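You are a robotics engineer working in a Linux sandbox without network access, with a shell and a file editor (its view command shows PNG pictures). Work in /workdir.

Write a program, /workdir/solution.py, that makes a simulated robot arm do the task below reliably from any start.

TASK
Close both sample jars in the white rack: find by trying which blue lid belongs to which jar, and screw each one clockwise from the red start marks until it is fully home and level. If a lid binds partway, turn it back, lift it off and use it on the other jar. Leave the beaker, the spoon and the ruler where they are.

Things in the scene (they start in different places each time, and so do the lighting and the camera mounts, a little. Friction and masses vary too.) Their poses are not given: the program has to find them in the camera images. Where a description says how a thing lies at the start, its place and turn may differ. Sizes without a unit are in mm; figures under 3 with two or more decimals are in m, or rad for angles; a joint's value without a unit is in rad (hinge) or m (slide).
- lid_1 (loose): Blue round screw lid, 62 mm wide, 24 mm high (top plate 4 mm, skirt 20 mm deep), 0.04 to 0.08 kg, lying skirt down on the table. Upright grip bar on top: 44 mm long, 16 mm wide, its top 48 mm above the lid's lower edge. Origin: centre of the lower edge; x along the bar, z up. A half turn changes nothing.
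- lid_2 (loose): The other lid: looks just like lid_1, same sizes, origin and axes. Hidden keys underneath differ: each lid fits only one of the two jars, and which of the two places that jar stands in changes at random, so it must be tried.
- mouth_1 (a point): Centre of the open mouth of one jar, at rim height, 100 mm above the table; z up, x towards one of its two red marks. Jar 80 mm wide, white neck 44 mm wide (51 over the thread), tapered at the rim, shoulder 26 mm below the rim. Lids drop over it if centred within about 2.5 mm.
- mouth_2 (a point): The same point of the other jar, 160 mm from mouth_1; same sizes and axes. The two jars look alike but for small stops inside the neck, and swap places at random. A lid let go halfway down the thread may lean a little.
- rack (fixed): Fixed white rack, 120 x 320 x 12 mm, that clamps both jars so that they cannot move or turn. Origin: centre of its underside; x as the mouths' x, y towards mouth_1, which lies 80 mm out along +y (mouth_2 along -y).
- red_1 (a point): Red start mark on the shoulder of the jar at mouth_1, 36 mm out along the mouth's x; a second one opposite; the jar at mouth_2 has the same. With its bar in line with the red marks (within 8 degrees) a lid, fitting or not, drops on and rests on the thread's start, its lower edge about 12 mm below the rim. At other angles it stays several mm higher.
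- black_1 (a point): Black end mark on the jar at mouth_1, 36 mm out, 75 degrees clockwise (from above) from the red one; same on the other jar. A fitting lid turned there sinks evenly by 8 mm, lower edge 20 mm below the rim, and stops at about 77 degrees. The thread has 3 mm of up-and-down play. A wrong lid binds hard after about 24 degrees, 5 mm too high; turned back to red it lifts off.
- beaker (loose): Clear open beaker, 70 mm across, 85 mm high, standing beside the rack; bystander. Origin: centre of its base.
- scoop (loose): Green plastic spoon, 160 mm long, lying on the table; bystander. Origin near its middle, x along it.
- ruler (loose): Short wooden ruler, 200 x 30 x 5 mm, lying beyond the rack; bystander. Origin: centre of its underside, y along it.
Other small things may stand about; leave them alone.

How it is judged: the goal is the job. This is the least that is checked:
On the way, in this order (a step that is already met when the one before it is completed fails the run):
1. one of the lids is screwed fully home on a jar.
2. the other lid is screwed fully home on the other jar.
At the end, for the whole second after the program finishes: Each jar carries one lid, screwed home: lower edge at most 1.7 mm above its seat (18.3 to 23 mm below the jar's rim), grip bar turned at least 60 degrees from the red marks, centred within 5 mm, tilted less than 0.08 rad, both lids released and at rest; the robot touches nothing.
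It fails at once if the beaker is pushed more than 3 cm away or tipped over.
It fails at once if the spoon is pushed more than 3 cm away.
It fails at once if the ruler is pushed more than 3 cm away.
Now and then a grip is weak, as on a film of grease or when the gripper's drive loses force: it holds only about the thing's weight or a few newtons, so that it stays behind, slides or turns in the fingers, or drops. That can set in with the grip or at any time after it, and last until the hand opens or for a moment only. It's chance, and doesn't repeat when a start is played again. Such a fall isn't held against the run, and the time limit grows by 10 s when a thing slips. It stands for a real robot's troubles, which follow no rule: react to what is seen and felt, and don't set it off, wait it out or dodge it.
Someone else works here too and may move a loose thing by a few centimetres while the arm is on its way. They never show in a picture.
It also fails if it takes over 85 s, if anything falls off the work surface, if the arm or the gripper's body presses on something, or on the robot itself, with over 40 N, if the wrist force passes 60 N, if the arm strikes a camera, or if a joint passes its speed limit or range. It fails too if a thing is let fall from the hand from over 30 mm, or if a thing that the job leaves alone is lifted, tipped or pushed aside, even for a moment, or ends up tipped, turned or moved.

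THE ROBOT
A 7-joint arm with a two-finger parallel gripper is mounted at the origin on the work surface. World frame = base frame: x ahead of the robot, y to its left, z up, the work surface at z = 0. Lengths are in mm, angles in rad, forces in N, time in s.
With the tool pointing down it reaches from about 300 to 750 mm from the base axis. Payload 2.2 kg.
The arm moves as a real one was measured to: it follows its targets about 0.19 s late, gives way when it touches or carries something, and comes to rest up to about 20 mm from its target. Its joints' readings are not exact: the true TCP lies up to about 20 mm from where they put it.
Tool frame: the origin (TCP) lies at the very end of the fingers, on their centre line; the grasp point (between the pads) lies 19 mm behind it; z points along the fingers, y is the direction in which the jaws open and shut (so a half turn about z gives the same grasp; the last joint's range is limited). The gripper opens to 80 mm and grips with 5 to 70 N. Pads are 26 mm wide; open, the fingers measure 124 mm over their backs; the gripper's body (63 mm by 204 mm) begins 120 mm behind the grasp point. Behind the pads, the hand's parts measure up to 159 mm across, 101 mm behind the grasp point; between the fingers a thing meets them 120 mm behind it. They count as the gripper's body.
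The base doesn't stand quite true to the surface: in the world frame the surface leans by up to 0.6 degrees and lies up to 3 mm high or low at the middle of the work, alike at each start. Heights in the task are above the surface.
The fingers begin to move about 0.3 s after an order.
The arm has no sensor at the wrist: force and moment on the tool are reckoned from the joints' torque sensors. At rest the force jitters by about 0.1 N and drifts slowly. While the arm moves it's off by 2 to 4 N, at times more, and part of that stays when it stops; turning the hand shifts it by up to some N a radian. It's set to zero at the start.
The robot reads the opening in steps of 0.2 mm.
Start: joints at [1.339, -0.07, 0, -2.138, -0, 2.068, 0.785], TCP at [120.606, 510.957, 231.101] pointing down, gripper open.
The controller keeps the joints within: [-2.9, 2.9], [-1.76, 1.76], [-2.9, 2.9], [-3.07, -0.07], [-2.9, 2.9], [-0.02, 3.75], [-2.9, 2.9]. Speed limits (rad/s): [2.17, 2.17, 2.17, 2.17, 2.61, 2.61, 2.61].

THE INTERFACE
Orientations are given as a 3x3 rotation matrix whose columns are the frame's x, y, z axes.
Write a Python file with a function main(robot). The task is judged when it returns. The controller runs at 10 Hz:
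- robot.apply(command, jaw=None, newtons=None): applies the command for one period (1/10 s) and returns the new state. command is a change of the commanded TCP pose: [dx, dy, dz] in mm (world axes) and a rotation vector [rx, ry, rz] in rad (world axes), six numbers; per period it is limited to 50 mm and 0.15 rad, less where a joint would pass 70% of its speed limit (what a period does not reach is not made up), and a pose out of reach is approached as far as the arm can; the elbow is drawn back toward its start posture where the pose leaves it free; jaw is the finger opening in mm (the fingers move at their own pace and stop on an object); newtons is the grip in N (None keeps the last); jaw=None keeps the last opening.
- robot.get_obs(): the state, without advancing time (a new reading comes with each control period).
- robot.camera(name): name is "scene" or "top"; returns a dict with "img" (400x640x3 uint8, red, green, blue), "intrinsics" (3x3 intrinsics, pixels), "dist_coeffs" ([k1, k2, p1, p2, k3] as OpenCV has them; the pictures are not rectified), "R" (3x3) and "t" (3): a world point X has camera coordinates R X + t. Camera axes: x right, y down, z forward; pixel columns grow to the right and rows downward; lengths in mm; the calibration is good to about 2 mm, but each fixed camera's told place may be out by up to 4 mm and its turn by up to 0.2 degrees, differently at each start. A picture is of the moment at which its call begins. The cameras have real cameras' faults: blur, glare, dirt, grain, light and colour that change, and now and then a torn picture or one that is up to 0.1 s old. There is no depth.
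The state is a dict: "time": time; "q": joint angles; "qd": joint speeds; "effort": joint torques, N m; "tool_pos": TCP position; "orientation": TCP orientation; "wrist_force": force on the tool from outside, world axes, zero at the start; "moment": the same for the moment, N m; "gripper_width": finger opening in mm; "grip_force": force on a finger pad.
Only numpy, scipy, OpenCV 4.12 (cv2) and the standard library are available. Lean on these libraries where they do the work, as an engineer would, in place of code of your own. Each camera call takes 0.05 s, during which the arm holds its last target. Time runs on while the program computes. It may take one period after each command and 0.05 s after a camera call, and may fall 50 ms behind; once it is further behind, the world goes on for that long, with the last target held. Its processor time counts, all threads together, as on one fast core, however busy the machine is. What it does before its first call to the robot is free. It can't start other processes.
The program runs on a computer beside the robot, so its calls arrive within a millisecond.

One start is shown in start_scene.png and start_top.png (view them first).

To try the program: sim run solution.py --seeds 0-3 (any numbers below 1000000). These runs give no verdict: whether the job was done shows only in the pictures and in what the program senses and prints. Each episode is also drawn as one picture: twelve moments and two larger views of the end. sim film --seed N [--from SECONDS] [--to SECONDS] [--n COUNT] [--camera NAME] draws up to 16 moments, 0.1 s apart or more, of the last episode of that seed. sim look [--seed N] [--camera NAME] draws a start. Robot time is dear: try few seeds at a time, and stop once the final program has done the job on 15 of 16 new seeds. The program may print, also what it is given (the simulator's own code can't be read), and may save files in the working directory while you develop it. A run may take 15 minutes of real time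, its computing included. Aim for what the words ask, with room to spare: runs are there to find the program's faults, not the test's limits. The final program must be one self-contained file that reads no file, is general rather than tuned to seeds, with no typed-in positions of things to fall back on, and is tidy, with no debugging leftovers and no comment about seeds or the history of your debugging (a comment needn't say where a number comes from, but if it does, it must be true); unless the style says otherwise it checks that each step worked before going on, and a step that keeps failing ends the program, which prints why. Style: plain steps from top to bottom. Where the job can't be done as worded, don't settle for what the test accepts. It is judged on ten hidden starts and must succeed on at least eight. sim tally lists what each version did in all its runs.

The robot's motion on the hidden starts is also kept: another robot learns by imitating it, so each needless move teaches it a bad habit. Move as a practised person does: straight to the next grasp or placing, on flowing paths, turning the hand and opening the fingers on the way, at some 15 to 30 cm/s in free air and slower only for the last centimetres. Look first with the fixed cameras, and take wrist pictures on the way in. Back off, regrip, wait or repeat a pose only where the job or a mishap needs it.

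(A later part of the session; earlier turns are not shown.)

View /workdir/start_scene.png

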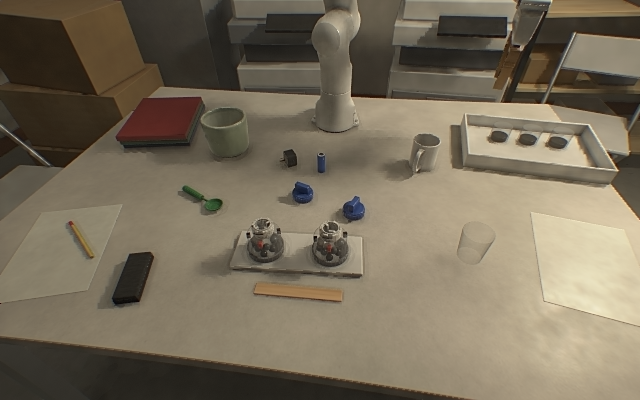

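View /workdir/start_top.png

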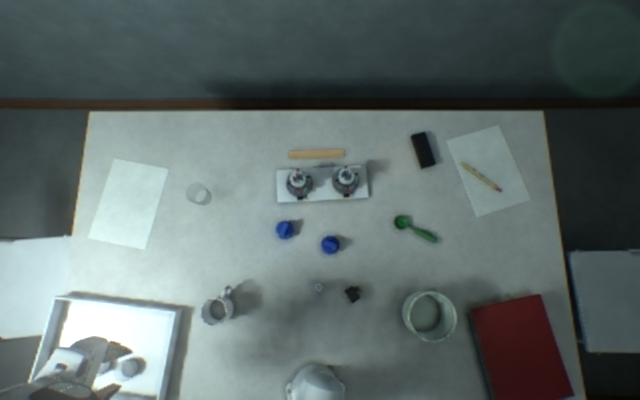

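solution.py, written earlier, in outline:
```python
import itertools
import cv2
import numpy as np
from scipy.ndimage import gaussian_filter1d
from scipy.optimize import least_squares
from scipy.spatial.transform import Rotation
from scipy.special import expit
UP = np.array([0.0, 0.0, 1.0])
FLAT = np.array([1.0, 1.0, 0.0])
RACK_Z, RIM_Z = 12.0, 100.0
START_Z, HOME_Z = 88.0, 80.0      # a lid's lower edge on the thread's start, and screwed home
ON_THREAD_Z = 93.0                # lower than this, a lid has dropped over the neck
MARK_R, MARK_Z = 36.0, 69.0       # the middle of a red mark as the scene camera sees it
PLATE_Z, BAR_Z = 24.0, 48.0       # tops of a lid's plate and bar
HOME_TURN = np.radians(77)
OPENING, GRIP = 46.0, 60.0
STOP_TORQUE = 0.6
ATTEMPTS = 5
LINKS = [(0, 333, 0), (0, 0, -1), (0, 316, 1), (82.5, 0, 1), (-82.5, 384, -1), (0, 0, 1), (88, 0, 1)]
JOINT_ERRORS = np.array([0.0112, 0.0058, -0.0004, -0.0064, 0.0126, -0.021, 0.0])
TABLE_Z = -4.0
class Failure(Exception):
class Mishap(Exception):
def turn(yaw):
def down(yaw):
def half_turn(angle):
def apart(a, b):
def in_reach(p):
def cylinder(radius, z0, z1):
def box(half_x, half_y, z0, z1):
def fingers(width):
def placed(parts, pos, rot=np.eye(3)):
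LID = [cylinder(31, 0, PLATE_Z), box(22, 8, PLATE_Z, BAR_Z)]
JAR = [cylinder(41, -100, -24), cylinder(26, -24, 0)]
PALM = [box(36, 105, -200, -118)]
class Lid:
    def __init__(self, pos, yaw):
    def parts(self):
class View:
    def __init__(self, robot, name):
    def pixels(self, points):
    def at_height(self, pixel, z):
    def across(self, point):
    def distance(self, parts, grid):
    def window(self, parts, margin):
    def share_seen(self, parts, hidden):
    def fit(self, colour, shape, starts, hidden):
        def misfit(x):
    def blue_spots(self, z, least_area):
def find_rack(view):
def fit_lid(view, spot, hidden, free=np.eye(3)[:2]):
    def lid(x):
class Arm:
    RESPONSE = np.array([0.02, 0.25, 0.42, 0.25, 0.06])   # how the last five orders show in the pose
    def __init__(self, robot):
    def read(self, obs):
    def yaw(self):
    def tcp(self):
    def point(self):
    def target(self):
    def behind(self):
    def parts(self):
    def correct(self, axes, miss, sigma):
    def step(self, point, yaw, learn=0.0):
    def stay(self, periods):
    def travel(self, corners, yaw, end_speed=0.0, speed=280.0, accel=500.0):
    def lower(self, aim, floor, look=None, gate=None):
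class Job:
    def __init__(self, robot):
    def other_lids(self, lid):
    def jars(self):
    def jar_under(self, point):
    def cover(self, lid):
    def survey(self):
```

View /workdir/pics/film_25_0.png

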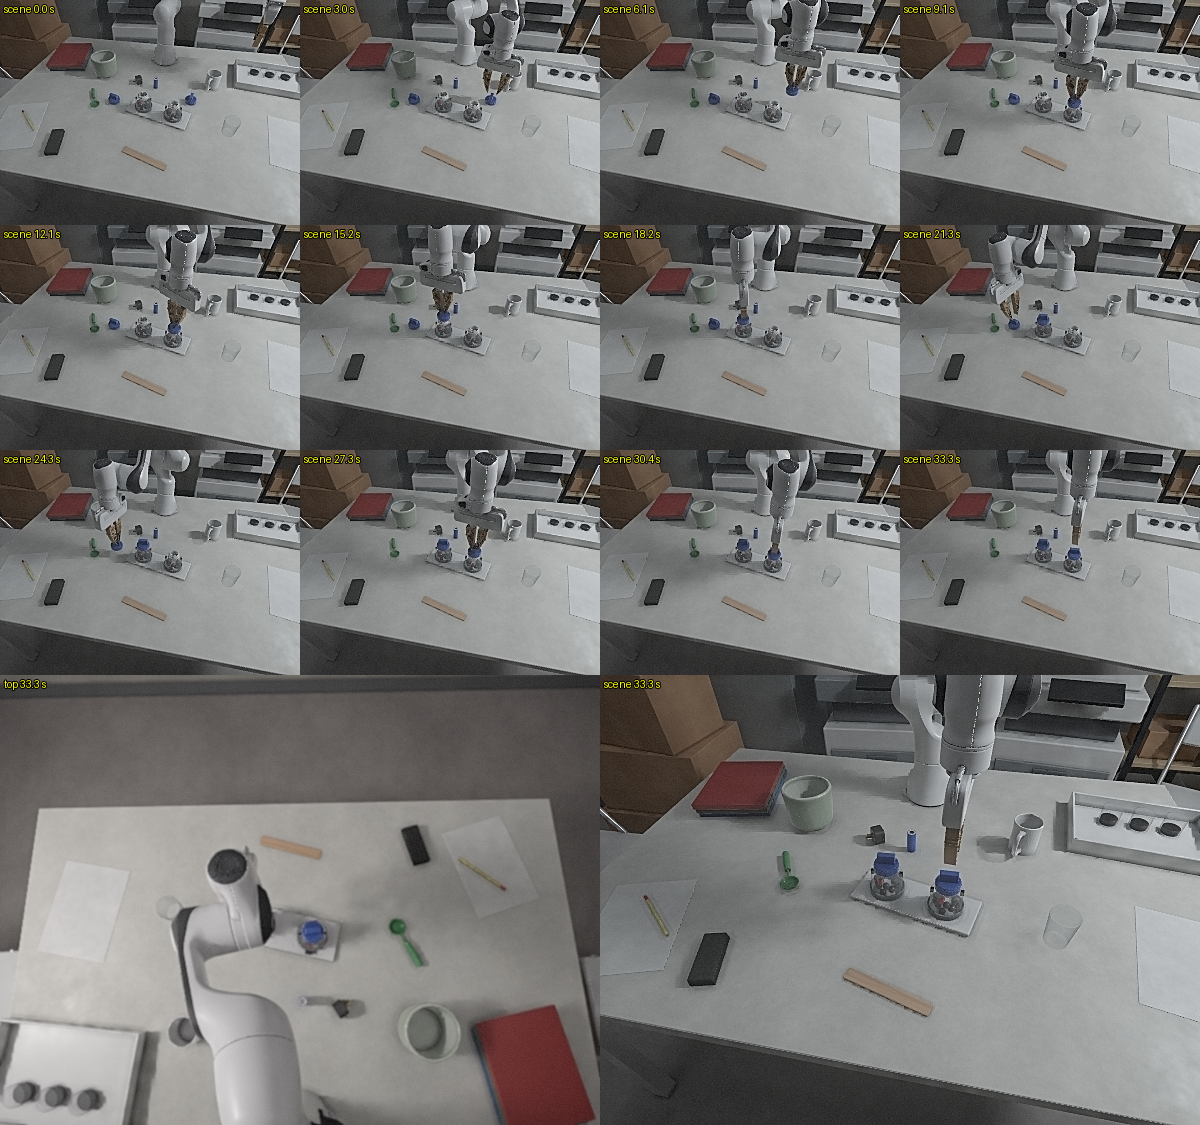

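```bash
cd /workdir; which gcc cc g++ tcc clang; cat > armsim.py <<'E'
import numpy as np
from scipy.spatial.transform import Rotation as Ro
DH=[(0,.333,0),(0,0,-1),(0,.316,1),(.0825,0,1),(-.0825,.384,-1),(0,0,1),(.088,0,1)]
MS=[4.97,.647,3.23,3.59,1.226,1.667,1.6];COM=np.array([[0,0,-.05],[0,-.03,0],[.027,.039,-.066],[-.053,.104,.027],[-.012,.041,-.038],[.06,-.014,-.01],[0,0,.12]])
Q0=np.array([1.339,-.07,0,-2.138,0,2.068,.785]);RZ=Ro.from_euler('z',-np.pi/4).as_matrix()
def cr(a,b): return a[...,[1,2,0]]*b[...,[2,0,1]]-a[...,[2,0,1]]*b[...,[1,2,0]]
def frames(q):
    T=np.eye(4);F=[]
    for (a,d,s),t in zip(DH,q):
        ca=1-abs(s);c,n=np.cos(t),np.sin(t)
        T=T@np.array([[c,-n,0,a],[n*ca,c*ca,-s,-s*d],[n*s,c*s,ca,ca*d],[0,0,0,1]]);F.append(T)
    return np.array(F)
def jac(F,L):
    p=F[6,:3,3]+L*F[6,:3,2];return p,np.vstack([cr(F[:,:3,2],p-F[:,:3,3]).T,F[:,:3,2].T])
TRI=np.tril(np.ones((7,7)))[...,None]
def mass(F):
    C=F[:,:3,3]+np.einsum('ijk,ik->ij',F[:,:3,:3],COM);Jv=cr(F[None,:,:3,2],C[:,None]-F[None,:,:3,3])*TRI;Jw=F[None,:,:3,2]*TRI
    return np.einsum('l,lik,ljk->ij',MS,Jv,Jv)+np.einsum('l,lik,ljk->ij',[.5,.02,.03,.025,.025,.004,.008],Jw,Jw)
def ik(q,p,R,k):
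    for i in range(3):
        F=frames(q);x,J=jac(F,.3123);Ji=np.linalg.pinv(J)
        q=q+Ji@np.r_[p-x,Ro.from_matrix(R@(F[6,:3,:3]@RZ).T).as_rotvec()]+(i==0)*k*(np.eye(7)-Ji@J)@(Q0-q)
    return q
P0=np.r_[40,30,50,25,35,25,10, 4,6,5,5,3,2,1, 1.1,1.2,1.1,1.1,.9,.6,.5, 400,15,37,2, .1,.1, 2.5,1,1, .107]
class Plant:
    def __init__(s,P): s.P=P;s.q=Q0.copy();s.v=np.zeros(7);s.qd=Q0.copy();s.f=np.zeros(7)
    def run(s,qd,n):
        P=s.P;dt=.025;F=frames(s.q);J=jac(F,P[30])[1]
        K=np.diag(P[:7])+J.T@(np.repeat(P[21:23],3)[:,None]*J);D=np.diag(P[7:14])+J.T@(np.repeat(P[23:25],3)[:,None]*J)
        M=mass(F)+np.diag([P[25]]*4+[P[26]]*3);A=M/dt+D*.6+K*dt*.4;Ai=np.linalg.inv(A);lim=P[14:21]
        g=-J[2]*P[27]+J[3:].T@np.cross(F[6,:3,:3]@[P[28]-1,P[29]-1,0],[0,0,-1.])
        for i in range(n):
            u=s.qd+(qd-s.qd)*(i+.5)/n
            b=M@s.v/dt-.4*D@s.v+K@(u-s.q-.1*dt*s.v)+g
            v=Ai@(b+s.f)
            for it in range(5):
                for j in range(7):
                    f=min(lim[j],max(-lim[j],s.f[j]-(v[j]+.0003*s.f[j])/(Ai[j,j]+.0003)));v=v+Ai[j]*(f-s.f[j]);s.f[j]=f
            s.q=s.q+dt*(v+s.v)/2;s.v=v
        s.qd=qd
    def pose(s):
        F=frames(s.q);return jac(F,.3123)[0]*1e3,F[6,:3,:3]@RZ
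E
cat > fit.py <<'E'
from armsim import *
import pickle,glob
from multiprocessing import Pool
np.set_printoptions(suppress=True,linewidth=200,precision=3)
def prep(f,k):
    log=pickle.load(open(f,'rb'));F=frames(Q0);p=jac(F,.3123)[0];R=F[6,:3,:3]@RZ;q=Q0;S=[];t=0
    for kk,c,j,o in log:
        if kk!='a': continue
        p=p+c[:3]/1e3;R=Ro.from_rotvec(c[3:]).as_matrix()@R;q=ik(q,p,R,k);S.append((q,round((o['time']-t-.1)/.025),o));t=o['time']
    return S
fs=sorted(glob.glob('data/c_*'))
best=min((np.std([q[2]-o['q'][2] for q,n,o in prep(fs[0],k)]),k) for k in(.02,.03,.04,.05,.06,.08,.1,.15));print(best)
S=prep(fs[0],best[1])+[None]+prep(fs[2],best[1])
def res(x):
    r=[];pl=Plant(P0*np.exp(x))
    for s in S:
        if s is None: pl=Plant(P0*np.exp(x));continue
        q,n,o=s
        if n: pl.run(pl.qd,n)
        pl.run(q,4);p,R=pl.pose()
        r.append(np.r_[p-o['tool_pos'],Ro.from_matrix(R@o['orientation'].T).as_rotvec()*[200,200,100]])
    return np.r_[np.ravel(r),x*5]
x=np.zeros(len(P0));pool=Pool(4);r=res(x)
for it in range(9):
    print(r[:-len(x)].reshape(-1,6).std(0),flush=True)
    J=(np.array(pool.map(res,[x+.02*e for e in np.eye(len(x))]))-r).T/.02
    c=[x-np.linalg.solve(J.T@J+l*np.eye(len(x)),J.T@r) for l in(1,30,300,3000)];rs=pool.map(res,c);i=np.argmin([a@a for a in rs]);x,r=c[i],rs[i]
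print(P0*np.exp(x));np.save('data/P.npy',np.r_[P0*np.exp(x),best[1]])
E
time OMP_NUM_THREADS=1 python3 fit.py
```

```text
(np.float64(0.19933350520922877), 0.02)
[5.623 5.068 3.548 3.023 1.48  3.465]
[2.372 3.244 2.114 2.452 1.387 1.156]
[2.055 2.499 1.624 2.203 1.243 1.065]
[1.988 2.405 1.558 2.227 1.232 1.096]
[1.985 2.439 1.511 2.227 1.242 1.104]
[1.987 2.434 1.511 2.229 1.245 1.099]
[1.986 2.44  1.512 2.227 1.245 1.099]
[1.985 2.441 1.509 2.228 1.245 1.103]
[1.985 2.441 1.509 2.228 1.245 1.103]
[ 49.245  15.16   15.618  15.379  10.938   8.335   4.334  11.227   4.182   5.995   3.729   2.456   2.224   0.595   0.515   0.665   0.088   0.669   0.372   0.157   0.352 247.594  15.746  37.876
   3.504   0.102   0.064   2.246   0.891   1.174   0.087]
which: no gcc in (/usr/local/sbin:/usr/local/bin:/usr/sbin:/usr/bin:/sbin:/bin)
which: no cc in (/usr/local/sbin:/usr/local/bin:/usr/sbin:/usr/bin:/sbin:/bin)
which: no g++ in (/usr/local/sbin:/usr/local/bin:/usr/sbin:/usr/bin:/sbin:/bin)
which: no tcc in (/usr/local/sbin:/usr/local/bin:/usr/sbin:/usr/bin:/sbin:/bin)
which: no clang in (/usr/local/sbin:/usr/local/bin:/usr/sbin:/usr/bin:/sbin:/bin)

real	0m42.602s
user	2m37.671s
sys	0m0.167s
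```

```bash
cd /workdir; sed -i 's/@(Q0-q)/@((Q0-q)*[0,0,1,0,0,0,0])/' armsim.py; sed -i 's/for k in(.02,.03,.04,.05,.06,.08,.1,.15)/for k in(.03,.04,.05,.06,.07,.08,.1,.12,.15,.2)/' fit.py; time OMP_NUM_THREADS=1 python3 fit.py
```

```text
(np.float64(0.018722699330989568), 0.07)
[5.31  4.318 3.575 0.613 1.071 3.237]
[2.066 1.691 1.851 0.842 0.813 0.816]
[1.066 1.042 1.14  0.532 0.451 0.465]
[1.026 0.966 1.102 0.585 0.469 0.387]
[1.01  0.963 1.096 0.605 0.456 0.371]
[1.007 0.957 1.094 0.617 0.46  0.359]
[1.008 0.956 1.094 0.621 0.459 0.356]
[1.008 0.956 1.094 0.622 0.459 0.356]
[1.009 0.955 1.094 0.622 0.459 0.356]
[ 34.206  15.986  51.028  19.052  46.65   11.349   5.651   6.722   4.77    8.363   5.127   8.222   2.028   0.968   0.737   0.707   0.748   0.797   0.938   0.313   0.348 261.616  11.131  39.647
   2.298   0.305   0.134   2.45    0.739   1.153   0.092]

real	0m41.661s
user	2m32.876s
sys	0m0.167s
```

```bash
cd /workdir; cat > tune.py <<'E'
import sys
from armsim import *
import solution as S
from solution import UP,FLAT,turn,down,apart
from multiprocessing import Pool
np.set_printoptions(suppress=True,linewidth=200,precision=3)
PK=np.load('data/P.npy')
class Fake:
    def __init__(s,P):
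        s.pl=Plant(P);F=frames(Q0);s.p=jac(F,.3123)[0];s.R=F[6,:3,:3]@RZ;s.t=0;s.pl.run(Q0,12);s.C=[]
    def get_obs(s):
        p,R=s.pl.pose();return dict(q=s.pl.q,qd=s.pl.v,tool_pos=p,orientation=R,gripper_width=14,grip_force=60,wrist_force=np.zeros(3),moment=np.zeros(3),time=s.t)
    def apply(s,c,j=None,n=None):
        s.C.append(c);s.p=s.p+c[:3]/1e3;s.R=Ro.from_rotvec(c[3:]).as_matrix()@s.R;s.pl.run(ik(s.pl.qd,s.p,s.R,PK[-1]),4);s.t+=.1;return s.get_obs()
    def camera(s): s.pl.run(s.pl.qd,2);s.t+=.05
names='kiF kiL kiZ kiT kp kpT eps beta f1 f2 f3 f4 f5 f6 f7 smith'.split()
X0=np.array([.2,.4,.3,.1,.3,.1,.03,.3,.002,.003,.002,.003,.008,.008,.012,1])
class A(S.Arm):
    def read(s,o):
        F=frames(o['q']);p,J=jac(F,.3123);J[:3]*=1e3;s.J=J;d=J@S.JOINT_ERRORS
        s.rot=Ro.from_rotvec(d[3:]).as_matrix()@o['orientation'];yaw=np.unwrap([s.pose[5],np.arctan2(s.rot[1,0],s.rot[0,0])])[1];l=s.pose
        s.pose=np.r_[o['tool_pos']+d[:3],s.rot[1,2],-s.rot[0,2],yaw];s.velocity=(s.pose-l)[:3]*10;s.lift=0;s.time=o['time']
    def step(s,point,yaw,learn=0.):
        x=s.x
        if np.isscalar(learn): learn=np.array([x[0]]*3+[x[3]]*2+[x[0]])
        old=s.goal;s.goal=np.r_[point-s.error-down(yaw)@s.held,0,0,yaw]
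        if not hasattr(s,'G'): s.G=np.tile(old,(5,1));s.T=np.zeros((5,6))
        e=s.RESPONSE@s.G-s.pose
        dq=np.linalg.pinv(s.J)@(s.goal-old+x[7]*e*[1,1,1,0,0,1])*10
        ff=s.J@(x[8:15]*np.tanh(dq/x[6]))*s.ff
        last,limit=s.orders[0],np.array([35,35,35,.02,.02,.14])
        order=last+np.clip(s.goal+s.trim+ff+e*[x[4],x[4],x[4],x[5],x[5],x[5]]-last,-limit,limit)
        o,n=(Ro.from_rotvec(o[3:]*FLAT)*Ro.from_rotvec(o[5]*UP) for o in(last,order))
        s.read(s.robot.apply(np.r_[(order-last)[:3],(n*o.inv()).as_rotvec()]))
        s.orders=np.vstack([order,s.orders[:-1]]);s.G=np.vstack([s.goal,s.G[:-1]]);s.T=np.vstack([s.trim,s.T[:-1]])
        s.trim=s.trim+learn*(s.RESPONSE@s.G-s.pose-x[15]*(s.trim-s.RESPONSE@s.T))
def scen(a):
    x,seed,ff=a
    r=np.random.default_rng(seed);rb=Fake(PK[:-1]*np.exp(r.normal(0,.1,31)));arm=A(rb);arm.x=x;arm.ff=ff
    j=S.Job.__new__(S.Job);j.arm=arm;ry=r.uniform(-.25,.25);c=np.array([r.uniform(520,690),r.uniform(-110,170),100]);j.mouths=[c+turn(ry)@[0,y,0] for y in(80,-80)];j.lids=[]
    lid=np.array([r.uniform(350,c[0]-100),r.uniform(-280,300),24]);E=[]
    def low(spot,yaw,jump):
        t=rb.t;T=[]
        for n in range(60):
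            if n%3==1 and arm.point[2]-spot[2]>4:
                rb.camera();arm.error=arm.error+r.normal(0,1,3)*FLAT*jump*.4**(n//3)
            sink=np.clip(.2*(arm.target[2]-spot[2]),2.2,7)
            arm.step(arm.target+(spot-arm.target)*FLAT-sink*UP,yaw,np.array([x[1],x[1],x[2],x[3],x[3],x[2]]))
            if arm.point[2]<spot[2]+2: T.append(apart(arm.point,spot))
            if arm.point[2]<spot[2]-2: break
        return max(T),rb.t-t,np.hypot(*arm.pose[3:5])
    y=r.uniform(-1.2,1.5);j.go_over(lid+59*UP,y,70);E.append(low(lid,y,3));arm.held=np.array([0,0,24.]);arm.stay(5)
    for m in j.mouths:
        j.go_over(m+H*UP,ry,50);E.append(low(m,ry,1.2));arm.stay(5)
    C=np.array(rb.C);return np.array(E),np.sqrt(np.mean(np.diff(C[:,:3],2,axis=0)**2))
H=28
def ev(pool,X,seeds,ff):
    R=pool.map(scen,[(x,s,ff) for x in X for s in seeds]);out=[]
    for i in range(len(X)):
        r=R[i*len(seeds):(i+1)*len(seeds)];E=np.array([a for a,b in r]);jk=np.mean([b for a,b in r])
        out.append((np.sqrt(np.mean(E[:,1:,0]**2))+.2*E[:,0,0].mean()+.7*jk+.5*E[:,:,1].mean()+20*E[:,:,2].mean(),E[:,1:,0].mean(),E[:,1:,0].max(),E[:,:,1].mean(),E[:,:,2].mean(),jk))
    return np.array(out)
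if __name__=='__main__':
    pool=Pool(4);b=X0.copy();b[1]=.5;b[4:6]=0;print('base',ev(pool,[b],range(100,132),0))
    for ff in(0,1):
        m=np.log(X0);sg=np.full(len(m),.5);rng=np.random.default_rng(0)
        for g in range(14):
            Z=m+sg*rng.normal(size=(20,len(m)));o=ev(pool,np.exp(Z),range(g*8,g*8+8),ff);i=np.argsort(o[:,0])[:6]
            sg=.75*sg+.25*np.sqrt(np.mean((Z[i]-m)**2,0));m=Z[i].mean(0)
        print(ff,dict(zip(names,np.exp(m).round(4).tolist())),ev(pool,[np.exp(m)],range(100,132),ff),flush=True)
E
time OMP_NUM_THREADS=1 python3 tune.py
```

```text
base [[5.244 2.183 5.613 1.703 0.011 2.077]]
0 {'kiF': 0.1215, 'kiL': 0.452, 'kiZ': 0.0778, 'kiT': 0.1879, 'kp': 0.4057, 'kpT': 1.3631, 'eps': 0.0181, 'beta': 0.045, 'f1': 0.0053, 'f2': 0.0015, 'f3': 0.0022, 'f4': 0.0086, 'f5': 0.0069, 'f6': 0.0068, 'f7': 0.019, 'smith': 0.5936} [[4.25  1.424 3.821 1.666 0.004 2.151]]
1 {'kiF': 0.1067, 'kiL': 0.5072, 'kiZ': 0.1188, 'kiT': 0.1054, 'kp': 0.3394, 'kpT': 1.1802, 'eps': 0.2857, 'beta': 0.1846, 'f1': 0.0016, 'f2': 0.0011, 'f3': 0.0008, 'f4': 0.0022, 'f5': 0.0108, 'f6': 0.0084, 'f7': 0.0283, 'smith': 0.5849} [[4.329 1.448 3.652 1.673 0.005 2.242]]

real	2m57.543s
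user	11m34.873s
sys	0m0.174s
```

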